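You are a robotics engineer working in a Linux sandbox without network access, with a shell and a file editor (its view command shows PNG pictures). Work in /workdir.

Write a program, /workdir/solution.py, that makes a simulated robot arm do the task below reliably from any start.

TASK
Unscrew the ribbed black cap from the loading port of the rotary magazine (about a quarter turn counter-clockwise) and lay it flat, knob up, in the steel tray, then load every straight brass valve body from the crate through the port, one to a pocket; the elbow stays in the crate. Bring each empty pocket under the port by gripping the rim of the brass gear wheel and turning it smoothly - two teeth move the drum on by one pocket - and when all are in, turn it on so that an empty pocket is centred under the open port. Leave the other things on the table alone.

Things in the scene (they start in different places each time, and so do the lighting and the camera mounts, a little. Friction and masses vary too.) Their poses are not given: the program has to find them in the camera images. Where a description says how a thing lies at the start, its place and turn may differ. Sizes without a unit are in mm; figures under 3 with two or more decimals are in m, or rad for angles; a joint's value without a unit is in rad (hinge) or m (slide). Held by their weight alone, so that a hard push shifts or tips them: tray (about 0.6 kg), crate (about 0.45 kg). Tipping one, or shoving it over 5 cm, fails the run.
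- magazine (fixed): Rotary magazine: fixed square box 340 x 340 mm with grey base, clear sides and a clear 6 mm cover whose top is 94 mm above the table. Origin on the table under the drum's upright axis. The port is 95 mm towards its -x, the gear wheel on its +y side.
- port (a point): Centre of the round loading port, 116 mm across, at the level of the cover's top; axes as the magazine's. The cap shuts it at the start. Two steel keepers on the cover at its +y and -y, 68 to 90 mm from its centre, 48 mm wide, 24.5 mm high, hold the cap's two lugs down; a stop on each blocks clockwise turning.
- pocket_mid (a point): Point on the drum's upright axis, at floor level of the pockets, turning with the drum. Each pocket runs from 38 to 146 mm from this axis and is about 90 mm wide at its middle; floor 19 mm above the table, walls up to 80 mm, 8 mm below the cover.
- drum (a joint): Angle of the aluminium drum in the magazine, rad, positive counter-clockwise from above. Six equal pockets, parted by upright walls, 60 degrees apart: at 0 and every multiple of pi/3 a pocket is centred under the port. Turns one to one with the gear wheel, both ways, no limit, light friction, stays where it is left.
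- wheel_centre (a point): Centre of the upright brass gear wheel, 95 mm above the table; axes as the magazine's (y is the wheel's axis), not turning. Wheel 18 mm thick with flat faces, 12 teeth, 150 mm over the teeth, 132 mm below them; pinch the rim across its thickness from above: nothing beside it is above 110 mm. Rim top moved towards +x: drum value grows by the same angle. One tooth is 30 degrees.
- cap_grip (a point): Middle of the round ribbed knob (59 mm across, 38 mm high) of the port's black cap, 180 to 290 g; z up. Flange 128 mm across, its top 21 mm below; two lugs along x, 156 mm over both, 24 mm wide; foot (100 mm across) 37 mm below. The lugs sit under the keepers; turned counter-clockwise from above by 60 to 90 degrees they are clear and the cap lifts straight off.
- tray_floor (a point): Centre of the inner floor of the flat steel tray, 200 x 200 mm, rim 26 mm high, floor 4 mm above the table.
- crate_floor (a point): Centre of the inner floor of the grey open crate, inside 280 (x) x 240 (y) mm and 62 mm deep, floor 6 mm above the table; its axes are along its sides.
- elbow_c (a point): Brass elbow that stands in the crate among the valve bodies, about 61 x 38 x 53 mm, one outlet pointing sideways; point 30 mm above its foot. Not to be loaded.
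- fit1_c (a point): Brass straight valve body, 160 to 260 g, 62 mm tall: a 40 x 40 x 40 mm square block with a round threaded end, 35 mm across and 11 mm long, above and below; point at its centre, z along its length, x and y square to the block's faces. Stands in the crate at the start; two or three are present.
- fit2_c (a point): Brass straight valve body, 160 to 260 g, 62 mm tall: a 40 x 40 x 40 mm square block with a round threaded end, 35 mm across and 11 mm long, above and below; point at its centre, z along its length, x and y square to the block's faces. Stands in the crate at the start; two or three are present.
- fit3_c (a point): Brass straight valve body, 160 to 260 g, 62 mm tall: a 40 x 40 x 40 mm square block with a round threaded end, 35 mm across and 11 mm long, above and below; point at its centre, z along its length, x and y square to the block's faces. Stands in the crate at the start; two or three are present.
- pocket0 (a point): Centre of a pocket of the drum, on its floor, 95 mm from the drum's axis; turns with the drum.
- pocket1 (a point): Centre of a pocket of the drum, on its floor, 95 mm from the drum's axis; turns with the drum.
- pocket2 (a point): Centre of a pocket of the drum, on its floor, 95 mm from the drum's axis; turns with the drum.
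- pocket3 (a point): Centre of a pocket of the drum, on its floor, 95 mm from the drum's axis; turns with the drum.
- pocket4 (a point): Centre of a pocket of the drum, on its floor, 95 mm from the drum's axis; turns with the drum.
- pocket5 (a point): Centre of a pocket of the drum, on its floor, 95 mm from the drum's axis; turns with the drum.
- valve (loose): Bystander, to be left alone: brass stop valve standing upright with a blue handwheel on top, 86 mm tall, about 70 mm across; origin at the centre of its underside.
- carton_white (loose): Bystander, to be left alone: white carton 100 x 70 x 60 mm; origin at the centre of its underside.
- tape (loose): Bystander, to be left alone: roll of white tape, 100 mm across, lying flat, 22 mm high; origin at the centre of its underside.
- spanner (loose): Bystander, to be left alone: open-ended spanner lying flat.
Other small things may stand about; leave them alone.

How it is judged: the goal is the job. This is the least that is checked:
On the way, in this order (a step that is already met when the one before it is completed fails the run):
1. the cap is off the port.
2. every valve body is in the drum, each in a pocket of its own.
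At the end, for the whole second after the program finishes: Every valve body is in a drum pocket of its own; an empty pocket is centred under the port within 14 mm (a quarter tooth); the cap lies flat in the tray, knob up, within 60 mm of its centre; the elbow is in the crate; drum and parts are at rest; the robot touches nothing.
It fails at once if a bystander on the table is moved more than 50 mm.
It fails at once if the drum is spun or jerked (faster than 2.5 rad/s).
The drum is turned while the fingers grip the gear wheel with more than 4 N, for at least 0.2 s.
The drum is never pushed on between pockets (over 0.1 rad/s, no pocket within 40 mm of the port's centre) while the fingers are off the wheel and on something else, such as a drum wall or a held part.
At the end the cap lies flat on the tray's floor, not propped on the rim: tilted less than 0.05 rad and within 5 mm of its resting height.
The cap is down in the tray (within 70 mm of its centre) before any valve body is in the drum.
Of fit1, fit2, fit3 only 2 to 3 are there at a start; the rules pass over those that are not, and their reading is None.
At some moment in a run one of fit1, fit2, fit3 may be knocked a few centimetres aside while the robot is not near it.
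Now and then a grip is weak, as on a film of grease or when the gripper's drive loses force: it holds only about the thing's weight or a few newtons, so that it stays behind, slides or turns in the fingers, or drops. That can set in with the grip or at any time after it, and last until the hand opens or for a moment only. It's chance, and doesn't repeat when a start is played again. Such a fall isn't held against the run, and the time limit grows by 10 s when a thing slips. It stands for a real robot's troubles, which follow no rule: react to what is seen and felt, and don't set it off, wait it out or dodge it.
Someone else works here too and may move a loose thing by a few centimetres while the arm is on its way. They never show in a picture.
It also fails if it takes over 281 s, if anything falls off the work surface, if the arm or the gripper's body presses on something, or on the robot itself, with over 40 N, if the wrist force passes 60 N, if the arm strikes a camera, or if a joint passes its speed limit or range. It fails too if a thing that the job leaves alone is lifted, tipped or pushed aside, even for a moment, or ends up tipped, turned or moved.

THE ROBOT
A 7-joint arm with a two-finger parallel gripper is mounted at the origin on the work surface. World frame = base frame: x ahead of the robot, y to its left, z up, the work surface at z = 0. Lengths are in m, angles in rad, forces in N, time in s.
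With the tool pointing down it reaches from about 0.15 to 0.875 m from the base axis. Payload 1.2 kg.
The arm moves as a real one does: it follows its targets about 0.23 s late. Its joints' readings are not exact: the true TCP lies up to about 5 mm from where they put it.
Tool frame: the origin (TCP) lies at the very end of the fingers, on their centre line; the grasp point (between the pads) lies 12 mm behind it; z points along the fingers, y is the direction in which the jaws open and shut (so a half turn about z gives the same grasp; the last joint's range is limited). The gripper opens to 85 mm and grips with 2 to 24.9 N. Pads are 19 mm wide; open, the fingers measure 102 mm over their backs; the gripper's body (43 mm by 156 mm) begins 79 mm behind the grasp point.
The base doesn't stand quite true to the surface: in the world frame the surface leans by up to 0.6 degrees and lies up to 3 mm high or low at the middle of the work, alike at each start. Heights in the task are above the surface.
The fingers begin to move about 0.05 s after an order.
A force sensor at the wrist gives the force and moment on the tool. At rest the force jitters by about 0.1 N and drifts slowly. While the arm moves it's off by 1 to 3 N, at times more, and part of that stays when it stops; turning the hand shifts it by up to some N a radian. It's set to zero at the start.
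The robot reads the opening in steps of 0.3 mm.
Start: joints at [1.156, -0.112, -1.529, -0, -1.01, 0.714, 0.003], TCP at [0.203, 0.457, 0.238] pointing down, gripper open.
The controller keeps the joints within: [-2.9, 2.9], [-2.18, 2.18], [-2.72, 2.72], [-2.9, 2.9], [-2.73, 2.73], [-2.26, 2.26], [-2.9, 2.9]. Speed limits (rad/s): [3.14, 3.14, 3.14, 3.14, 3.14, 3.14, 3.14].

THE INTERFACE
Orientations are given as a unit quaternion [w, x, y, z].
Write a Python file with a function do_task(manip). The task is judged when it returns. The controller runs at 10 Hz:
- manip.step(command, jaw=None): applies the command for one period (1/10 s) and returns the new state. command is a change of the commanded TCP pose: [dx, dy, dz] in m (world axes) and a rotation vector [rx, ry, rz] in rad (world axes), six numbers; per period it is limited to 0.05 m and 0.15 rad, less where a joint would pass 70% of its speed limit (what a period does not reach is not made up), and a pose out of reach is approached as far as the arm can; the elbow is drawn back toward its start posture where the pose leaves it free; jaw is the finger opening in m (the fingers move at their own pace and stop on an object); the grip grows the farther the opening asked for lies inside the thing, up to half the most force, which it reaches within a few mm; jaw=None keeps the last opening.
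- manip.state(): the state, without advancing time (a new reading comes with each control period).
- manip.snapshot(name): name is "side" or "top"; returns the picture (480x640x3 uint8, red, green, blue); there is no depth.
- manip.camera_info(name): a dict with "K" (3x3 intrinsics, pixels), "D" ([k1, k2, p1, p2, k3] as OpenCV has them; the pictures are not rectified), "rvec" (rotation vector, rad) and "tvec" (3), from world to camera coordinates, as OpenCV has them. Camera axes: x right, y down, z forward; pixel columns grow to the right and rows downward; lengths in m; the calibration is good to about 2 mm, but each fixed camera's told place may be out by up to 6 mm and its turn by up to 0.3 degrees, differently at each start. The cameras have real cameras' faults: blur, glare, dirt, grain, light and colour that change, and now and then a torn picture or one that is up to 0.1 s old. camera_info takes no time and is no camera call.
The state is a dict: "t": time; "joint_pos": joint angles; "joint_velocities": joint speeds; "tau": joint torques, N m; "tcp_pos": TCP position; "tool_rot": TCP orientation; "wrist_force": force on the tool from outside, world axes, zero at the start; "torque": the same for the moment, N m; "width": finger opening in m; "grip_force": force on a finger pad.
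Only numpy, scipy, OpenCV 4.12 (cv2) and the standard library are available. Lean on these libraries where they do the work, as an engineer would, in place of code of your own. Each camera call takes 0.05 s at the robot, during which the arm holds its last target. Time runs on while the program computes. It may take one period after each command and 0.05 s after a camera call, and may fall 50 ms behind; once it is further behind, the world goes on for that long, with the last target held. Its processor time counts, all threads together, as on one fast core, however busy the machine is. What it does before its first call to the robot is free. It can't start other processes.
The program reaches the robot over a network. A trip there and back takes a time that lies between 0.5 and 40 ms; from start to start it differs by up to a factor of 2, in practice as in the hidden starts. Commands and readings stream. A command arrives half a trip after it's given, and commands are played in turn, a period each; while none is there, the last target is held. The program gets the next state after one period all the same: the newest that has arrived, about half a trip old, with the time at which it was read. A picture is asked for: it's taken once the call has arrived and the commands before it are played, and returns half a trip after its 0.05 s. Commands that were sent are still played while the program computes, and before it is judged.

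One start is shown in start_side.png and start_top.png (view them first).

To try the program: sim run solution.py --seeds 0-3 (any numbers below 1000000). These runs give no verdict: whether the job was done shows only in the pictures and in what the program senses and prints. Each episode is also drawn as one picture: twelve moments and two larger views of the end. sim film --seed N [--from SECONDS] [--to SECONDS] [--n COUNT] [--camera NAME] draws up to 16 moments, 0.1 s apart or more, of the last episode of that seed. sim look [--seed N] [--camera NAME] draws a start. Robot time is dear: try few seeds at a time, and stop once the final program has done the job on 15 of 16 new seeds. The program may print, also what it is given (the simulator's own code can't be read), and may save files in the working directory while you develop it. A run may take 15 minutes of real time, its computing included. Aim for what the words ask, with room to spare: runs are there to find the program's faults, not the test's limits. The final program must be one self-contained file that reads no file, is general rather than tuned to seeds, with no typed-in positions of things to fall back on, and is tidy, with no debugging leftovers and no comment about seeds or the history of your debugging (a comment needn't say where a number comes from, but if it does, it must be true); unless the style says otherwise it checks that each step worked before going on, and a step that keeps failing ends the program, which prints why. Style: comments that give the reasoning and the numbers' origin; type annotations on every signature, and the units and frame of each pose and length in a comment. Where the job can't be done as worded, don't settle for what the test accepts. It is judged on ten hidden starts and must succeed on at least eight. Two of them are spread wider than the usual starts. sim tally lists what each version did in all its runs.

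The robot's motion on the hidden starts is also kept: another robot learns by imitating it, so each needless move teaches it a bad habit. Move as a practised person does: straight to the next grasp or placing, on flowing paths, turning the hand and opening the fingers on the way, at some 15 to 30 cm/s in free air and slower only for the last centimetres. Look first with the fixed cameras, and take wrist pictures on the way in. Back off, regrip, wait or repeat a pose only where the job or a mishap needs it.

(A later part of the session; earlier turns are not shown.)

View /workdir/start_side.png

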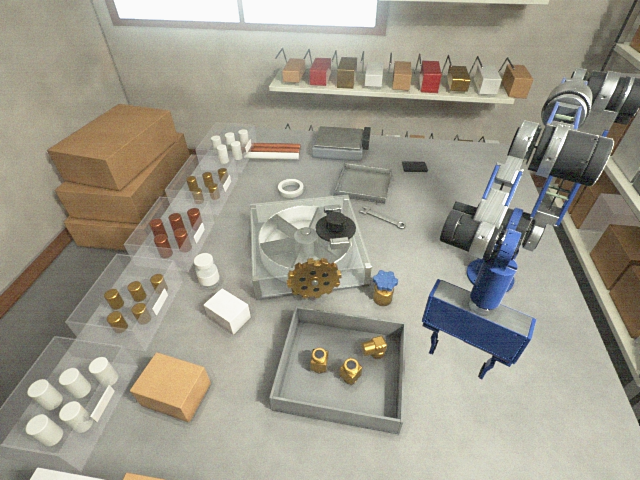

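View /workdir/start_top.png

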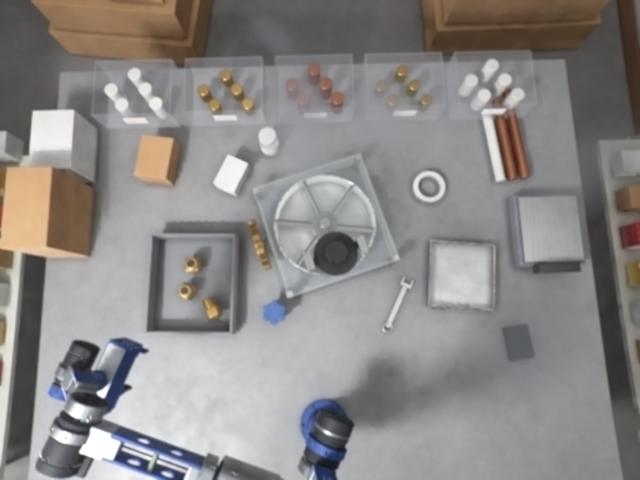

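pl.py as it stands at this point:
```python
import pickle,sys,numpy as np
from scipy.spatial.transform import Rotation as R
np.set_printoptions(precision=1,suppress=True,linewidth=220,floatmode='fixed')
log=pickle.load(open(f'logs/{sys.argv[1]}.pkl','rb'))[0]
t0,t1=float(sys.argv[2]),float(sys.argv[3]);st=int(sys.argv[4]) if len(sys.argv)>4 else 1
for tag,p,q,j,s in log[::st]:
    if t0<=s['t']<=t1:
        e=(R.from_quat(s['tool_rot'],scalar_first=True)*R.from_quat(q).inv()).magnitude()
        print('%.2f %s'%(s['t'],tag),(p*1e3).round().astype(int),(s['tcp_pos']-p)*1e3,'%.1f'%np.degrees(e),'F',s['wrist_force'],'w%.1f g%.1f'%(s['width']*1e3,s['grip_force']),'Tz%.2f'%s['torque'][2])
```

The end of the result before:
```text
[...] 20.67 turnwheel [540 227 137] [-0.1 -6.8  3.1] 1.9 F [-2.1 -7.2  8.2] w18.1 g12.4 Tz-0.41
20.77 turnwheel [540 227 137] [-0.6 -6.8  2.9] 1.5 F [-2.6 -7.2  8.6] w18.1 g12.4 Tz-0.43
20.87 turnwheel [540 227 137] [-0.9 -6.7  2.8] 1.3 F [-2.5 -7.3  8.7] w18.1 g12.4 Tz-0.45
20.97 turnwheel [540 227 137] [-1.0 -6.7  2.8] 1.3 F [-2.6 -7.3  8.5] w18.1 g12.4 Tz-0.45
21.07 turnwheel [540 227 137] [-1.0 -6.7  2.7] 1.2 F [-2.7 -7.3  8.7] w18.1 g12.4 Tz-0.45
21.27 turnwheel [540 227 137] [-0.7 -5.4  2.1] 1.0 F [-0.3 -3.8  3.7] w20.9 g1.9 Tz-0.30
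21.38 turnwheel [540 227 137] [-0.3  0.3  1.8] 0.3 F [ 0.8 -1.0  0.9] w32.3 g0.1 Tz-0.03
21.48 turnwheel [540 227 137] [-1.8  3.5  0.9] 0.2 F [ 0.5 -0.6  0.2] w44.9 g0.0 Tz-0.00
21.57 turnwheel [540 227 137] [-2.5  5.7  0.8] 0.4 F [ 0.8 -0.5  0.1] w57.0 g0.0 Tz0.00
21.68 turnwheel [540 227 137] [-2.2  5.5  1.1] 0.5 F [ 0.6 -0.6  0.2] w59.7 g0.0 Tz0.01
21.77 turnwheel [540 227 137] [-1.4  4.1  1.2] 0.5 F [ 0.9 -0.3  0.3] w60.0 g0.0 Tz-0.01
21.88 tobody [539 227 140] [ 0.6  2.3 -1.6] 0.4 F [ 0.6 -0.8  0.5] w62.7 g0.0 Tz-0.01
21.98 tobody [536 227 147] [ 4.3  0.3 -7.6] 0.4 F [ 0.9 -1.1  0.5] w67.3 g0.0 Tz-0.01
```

```bash
cd /workdir; python3 pl.py 0 23.5 40 2 | cut -c1-110; cat > sp.py <<'E'
import pickle,sys,numpy as np,cv2
pics=pickle.load(open(f'logs/{sys.argv[1]}.pkl','rb'))[1]
idx=[int(a) for a in sys.argv[2:]]
print([(i,p[0]) for i,p in enumerate(pics)])
ims=[np.hstack([pics[i][2][0][60:440,100:540],pics[i][2][1][80:460,160:560]]) for i in idx]
if len(ims)%2: ims.append(ims[0]*0)
cv2.imwrite('pics/z1.png',np.vstack([np.hstack(ims[i:i+2]) for i in range(0,len(ims),2)])[...,::-1])
E
python3 sp.py 0 1 2 3 4 5 6 7
```

View /workdir/pics/z1.png

View /workdir/pics/film_17_0.png

```text
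23.68 tobody [515 378  31] [ 1.4  1.4 19.3] 0.6 F [-0.4 -0.4 -0.0] w68.0 g0.0 Tz0.01
23.88 tobody [515 378  28] [1.2 0.8 8.9] 0.5 F [ 0.7 -0.5  0.2] w68.0 g0.0 Tz0.00
24.07 tobody [515 378  28] [1.2 0.7 4.0] 0.5 F [ 0.8 -0.3 -0.6] w68.0 g0.0 Tz0.00
24.38 gripbody [515 378  28] [0.7 1.3 2.7] 0.5 F [ 0.9 -0.7  0.2] w65.3 g0.0 Tz0.02
24.57 gripbody [515 378  28] [0.8 1.2 2.5] 0.6 F [ 1.3 -1.0  0.3] w41.1 g0.2 Tz0.01
24.77 gripbody [515 378  28] [0.4 1.8 2.5] 0.5 F [ 0.3 -0.4  0.9] w40.1 g12.4 Tz0.01
24.98 gripbody [515 378  28] [0.4 1.8 2.5] 0.5 F [ 0.6 -0.5  1.2] w40.1 g12.4 Tz-0.01
25.18 toport [515 378  31] [ 0.4  1.8 -0.5] 0.5 F [ 0.6 -0.4  2.2] w40.1 g12.4 Tz0.01
25.38 toport [515 378  52] [ -1.1   0.8 -21.8] 0.4 F [ 1.4 -0.1 -2.5] w40.1 g12.4 Tz0.02
25.57 toport [515 378 100] [ -1.5   0.4 -48.6] 0.4 F [ 1.7 -0.6 -3.6] w40.1 g12.4 Tz0.00
25.77 toport [514 376 142] [  0.8   4.0 -43.6] 0.4 F [ 0.3 -0.1 -2.0] w40.1 g12.4 Tz0.00
25.98 toport [509 350 173] [  3.9  28.0 -34.3] 1.2 F [ 0.2  0.1 -2.0] w40.1 g12.4 Tz0.00
26.18 toport [499 300 195] [  9.8  53.0 -21.0] 1.9 F [ 0.6 -0.0 -2.3] w40.1 g12.4 Tz0.01
26.38 toport [489 246 206] [13.1 61.2 -7.5] 2.3 F [ 1.0 -1.5 -1.8] w40.1 g12.4 Tz0.00
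26.57 toport [478 191 210] [14.2 63.1  1.3] 2.6 F [ 0.8 -0.7 -2.2] w40.1 g12.4 Tz0.02
26.77 toport [467 137 208] [14.9 62.4  8.4] 2.5 F [ 0.1 -0.9 -2.5] w40.1 g12.4 Tz0.01
26.98 toport [457  83 198] [15.1 59.3 16.4] 2.0 F [ 0.2 -0.9 -1.8] w40.1 g12.4 Tz0.00
27.18 toport [449  42 178] [12.3 46.7 27.0] 1.4 F [ 0.4 -1.6 -1.8] w40.1 g12.4 Tz0.01
27.38 toport [447  34 153] [ 5.7 17.6 33.9] 0.8 F [ 1.0 -0.9 -2.3] w40.1 g12.4 Tz0.01
27.57 toport [447  34 107] [ 2.7  5.0 51.0] 0.7 F [ 0.3 -0.4 -1.4] w40.1 g12.4 Tz0.02
27.77 toport [447  34  71] [ 1.8  2.3 45.7] 0.6 F [ 0.6 -0.4 -2.2] w40.1 g12.4 Tz0.01
27.98 toport [447  34  59] [ 1.1  1.8 24.1] 0.5 F [ 0.7 -0.9 -2.9] w40.1 g12.4 Tz0.00
28.18 toport [447  34  51] [ 0.8  1.7 14.1] 0.5 F [ 0.7 -0.6 -2.8] w40.1 g12.4 Tz0.01
28.38 toport [447  34  51] [0.5 1.6 5.4] 0.5 F [ 1.1 -0.6 -2.2] w40.1 g12.4 Tz0.01
28.57 touch [447  34  50] [0.5 1.6 4.1] 0.5 F [ 1.2 -0.8 -2.3] w40.1 g12.4 Tz0.02
28.77 touch [447  34  48] [0.4 1.6 4.5] 0.5 F [ 0.7 -0.4 -2.2] w40.1 g12.4 Tz0.01
28.98 touch [447  34  46] [0.3 1.6 4.5] 0.5 F [ 0.9 -0.5 -2.2] w40.1 g12.4 Tz0.00
29.18 touch [447  34  44] [0.3 1.5 4.5] 0.5 F [ 0.8 -1.0 -2.3] w40.1 g12.4 Tz0.02
29.38 touch [447  34  42] [0.3 1.6 4.5] 0.5 F [ 0.6 -0.8 -2.3] w40.1 g12.4 Tz0.01
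29.57 touch [447  34  40] [0.3 1.6 4.5] 0.5 F [ 0.4 -0.6 -2.4] w40.1 g12.4 Tz-0.00
29.77 touch [447  34  38] [1.1 1.6 6.4] 0.5 F [-0.8 -0.5  5.0] w40.1 g12.4 Tz0.01
29.98 touch [447  34  38] [1.8 1.7 6.3] 0.6 F [-1.5 -0.5  8.8] w40.1 g12.4 Tz0.01
30.18 touch [447  34  38] [4.3 1.9 4.8] 1.1 F [ 1.9 -0.7  0.2] w42.8 g0.0 Tz0.01
30.38 touch [447  34  38] [1.0 1.6 2.1] 0.6 F [ 1.2 -0.6 -0.2] w49.9 g0.0 Tz0.02
30.57 touch [447  34  38] [0.4 1.6 2.0] 0.5 F [ 1.0 -0.9 -0.1] w49.9 g0.0 Tz-0.00
30.88 out [447  34  51] [ -1.0   1.4 -11.4] 0.3 F [ 0.8 -0.8  0.1] w49.9 g0.0 Tz0.02
31.08 out [447  34  85] [ -3.3   1.2 -31.4] 0.3 F [ 0.6 -0.8 -0.2] w49.9 g0.0 Tz0.01
31.28 out [447  34  98] [  1.3   1.6 -16.4] 0.6 F [ 0.9  0.1 -0.2] w49.9 g0.0 Tz0.02
31.48 towheel [447  34 108] [  0.6   1.5 -11.0] 0.5 F [ 0.5 -0.8  0.3] w59.0 g0.0 Tz0.00
31.68 towheel [447  34 143] [ -0.3   1.5 -30.3] 0.3 F [ 0.9 -0.3 -0.6] w60.0 g0.0 Tz0.02
31.88 towheel [447  45 177] [  0.9  -8.3 -33.9] 2.0 F [ 0.6 -0.8 -0.3] w60.0 g0.0 Tz0.00
32.08 towheel [449  85 202] [ -1.1 -35.9 -26.8] 7.1 F [-0.1 -1.0  0.3] w60.0 g0.0 Tz0.00
32.28 towheel [454 140 211] [ -2.8 -54.7  -8.4] 10.2 F [ 0.9 -1.0 -0.2] w60.0 g0.0 Tz0.00
32.48 towheel [465 193 204] [ -9.2 -60.7   7.6] 11.0 F [0.7 0.0 2.1] w60.0 g0.0 Tz0.00
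32.68 towheel [483 225 184] [-16.5 -41.2  21.8] 8.5 F [0.8 0.4 1.1] w60.0 g0.0 Tz0.02
32.88 towheel [506 229 157] [-22.6 -12.3  34.2] 3.0 F [ 0.8 -0.9  0.5] w60.0 g0.0 Tz0.01
33.08 towheel [521 228 140] [-17.5   2.0  29.3] 0.4 F [0.7 0.0 1.0] w60.0 g0.0 Tz0.01
33.28 towheel [527 228 133] [-9.6  3.0 16.5] 0.4 F [1.1 0.3 0.5] w60.0 g0.0 Tz0.01
33.48 towheel [529 228 130] [-2.3 -1.4  7.6] 0.6 F [ 0.8 -0.9  0.8] w60.0 g0.0 Tz-0.04
33.68 towheel [529 228 130] [0.1 0.1 3.6] 0.5 F [ 0.7 -0.7  0.8] w60.0 g0.0 Tz-0.01
33.88 gripwheel [529 228 130] [0.5 0.8 2.7] 0.5 F [ 0.5 -0.8  0.9] w57.2 g0.0 Tz-0.01
34.08 gripwheel [529 228 130] [0.6 0.7 2.5] 0.5 F [ 1.6 -0.0  1.3] w33.0 g3.5 Tz-0.44
34.28 gripwheel [529 228 130] [ 0.0 -6.9  2.1] 1.3 F [-4.5 -8.7  8.9] w18.1 g12.3 Tz-1.00
34.48 gripwheel [529 228 130] [ 0.0 -6.9  2.1] 1.3 F [-4.0 -8.7  8.4] w18.1 g12.3 Tz-0.99
34.68 gripwheel [529 228 130] [ 0.0 -6.9  2.1] 1.3 F [-3.9 -8.6  8.4] w18.1 g12.3 Tz-0.98
34.88 turnwheel [529 228 130] [-0.3 -6.9  1.8] 1.5 F [-4.4 -8.2  9.1] w18.1 g12.3 Tz-0.98
35.08 turnwheel [532 227 132] [-2.9 -6.7 -0.2] 3.9 F [-5.2 -8.4  9.9] w18.1 g12.4 Tz-1.06
35.28 turnwheel [537 227 135] [-5.7 -6.5 -1.9] 6.9 F [-6.3 -7.6 10.1] w18.1 g12.4 Tz-0.93
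35.48 turnwheel [543 227 138] [-7.7 -6.4 -2.2] 9.4 F [-5.7 -7.3  9.4] w18.1 g12.5 Tz-0.66
35.68 turnwheel [551 226 140] [-9.1 -6.3 -1.5] 10.9 F [-4.3 -6.2  8.1] w18.1 g12.6 Tz-0.43
35.88 turnwheel [558 226 141] [-9.4 -6.3 -0.2] 11.3 F [-3.0 -6.7  7.3] w18.1 g12.6 Tz-0.31
36.08 turnwheel [565 225 140] [-8.6 -6.3  1.1] 10.5 F [-2.2 -6.4  6.4] w18.1 g12.5 Tz-0.15
36.28 turnwheel [571 225 139] [-6.7 -6.4  1.8] 8.7 F [-1.4 -7.0  5.2] w18.1 g12.5 Tz0.04
36.48 turnwheel [574 225 138] [-4.0 -6.5  1.6] 5.7 F [-0.2 -6.6  5.0] w18.1 g12.4 Tz0.18
36.68 turnwheel [574 225 138] [-1.1 -6.6  0.7] 2.4 F [-0.2 -6.5  4.6] w18.1 g12.4 Tz0.28
36.88 turnwheel [574 225 138] [-0.1 -6.7  0.3] 1.3 F [-0.0 -6.2  4.3] w18.1 g12.4 Tz0.28
37.19 turnwheel [574 225 138] [ 0.4 -5.4  0.1] 1.0 F [ 0.6 -4.2  2.2] w20.9 g1.5 Tz0.17
37.39 turnwheel [574 225 138] [ 1.3  1.5 -0.5] 0.7 F [ 1.1 -0.9 -0.4] w44.9 g0.0 Tz0.02
37.59 turnwheel [574 225 138] [0.4 2.8 1.1] 0.6 F [ 0.8 -0.9 -0.4] w59.7 g0.0 Tz0.02
[(0, 'start'), (1, 'cap'), (2, 'turned'), (3, 'tray'), (4, 'wheel'), (5, 'body'), (6, 'placed'), (7, 'wheel')]
```

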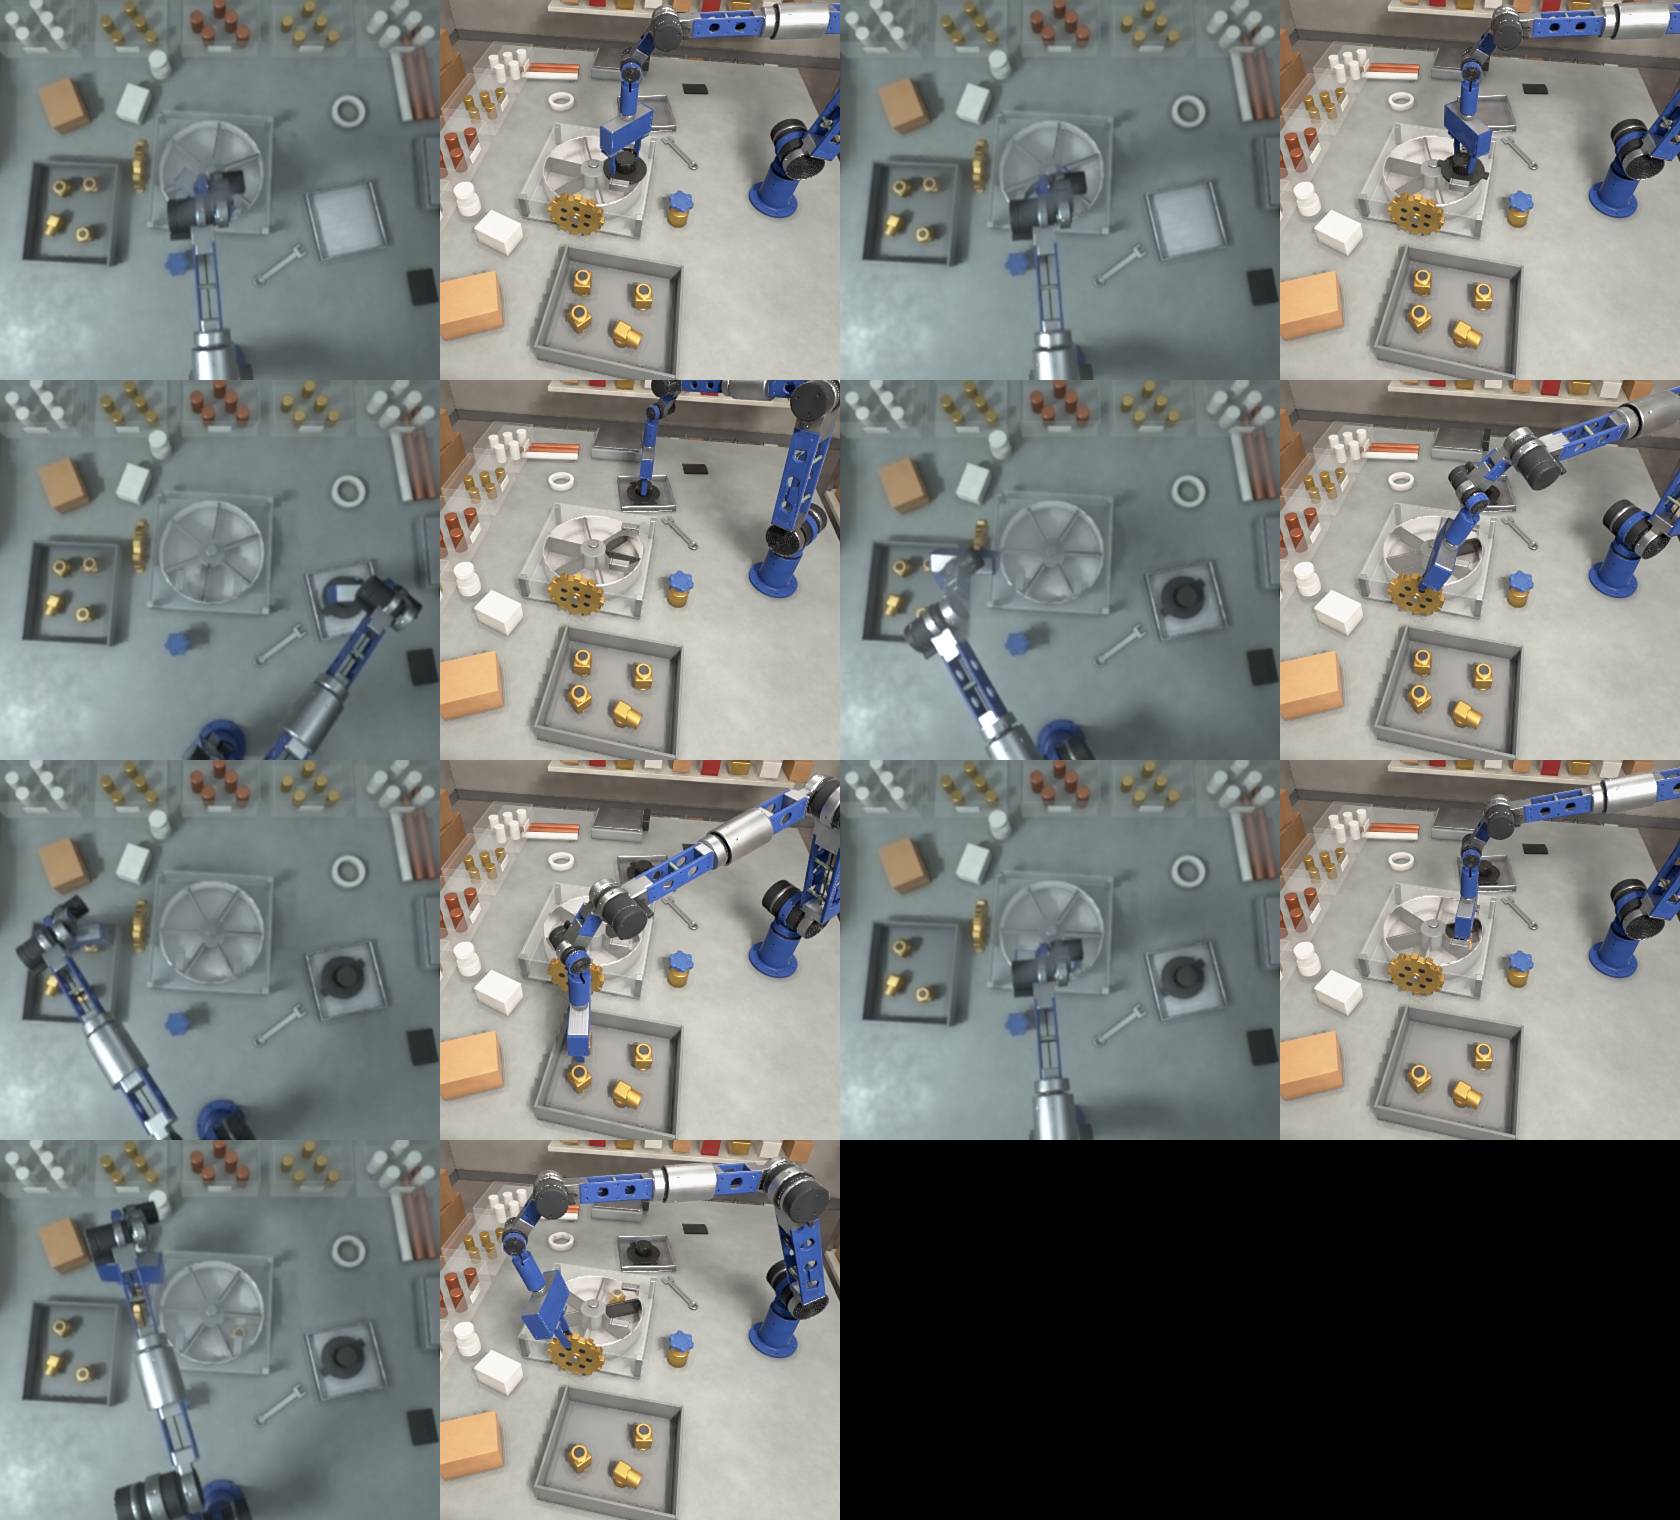

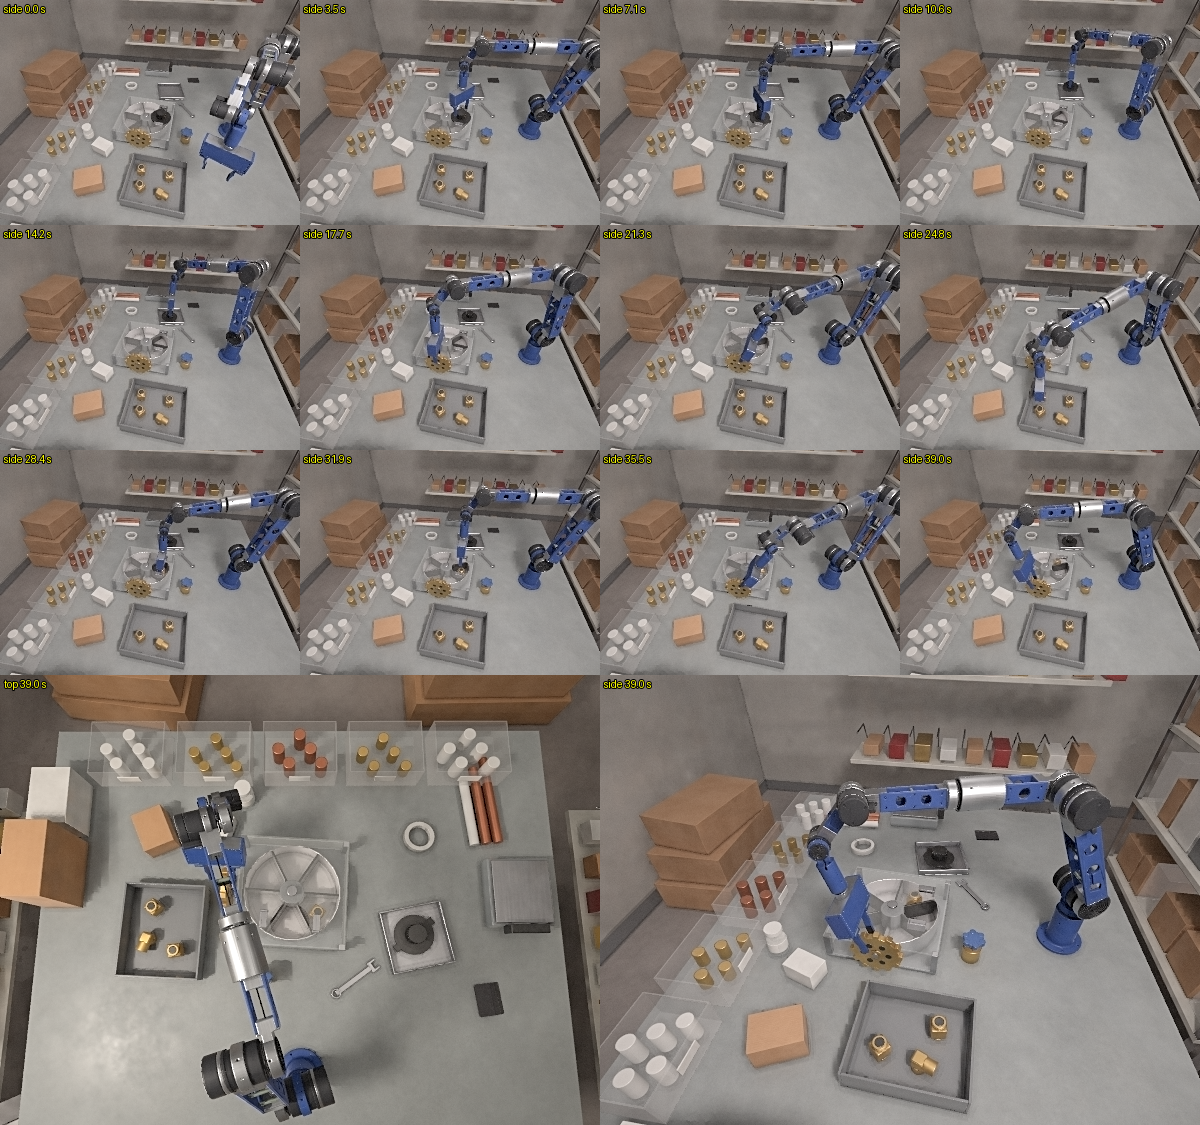

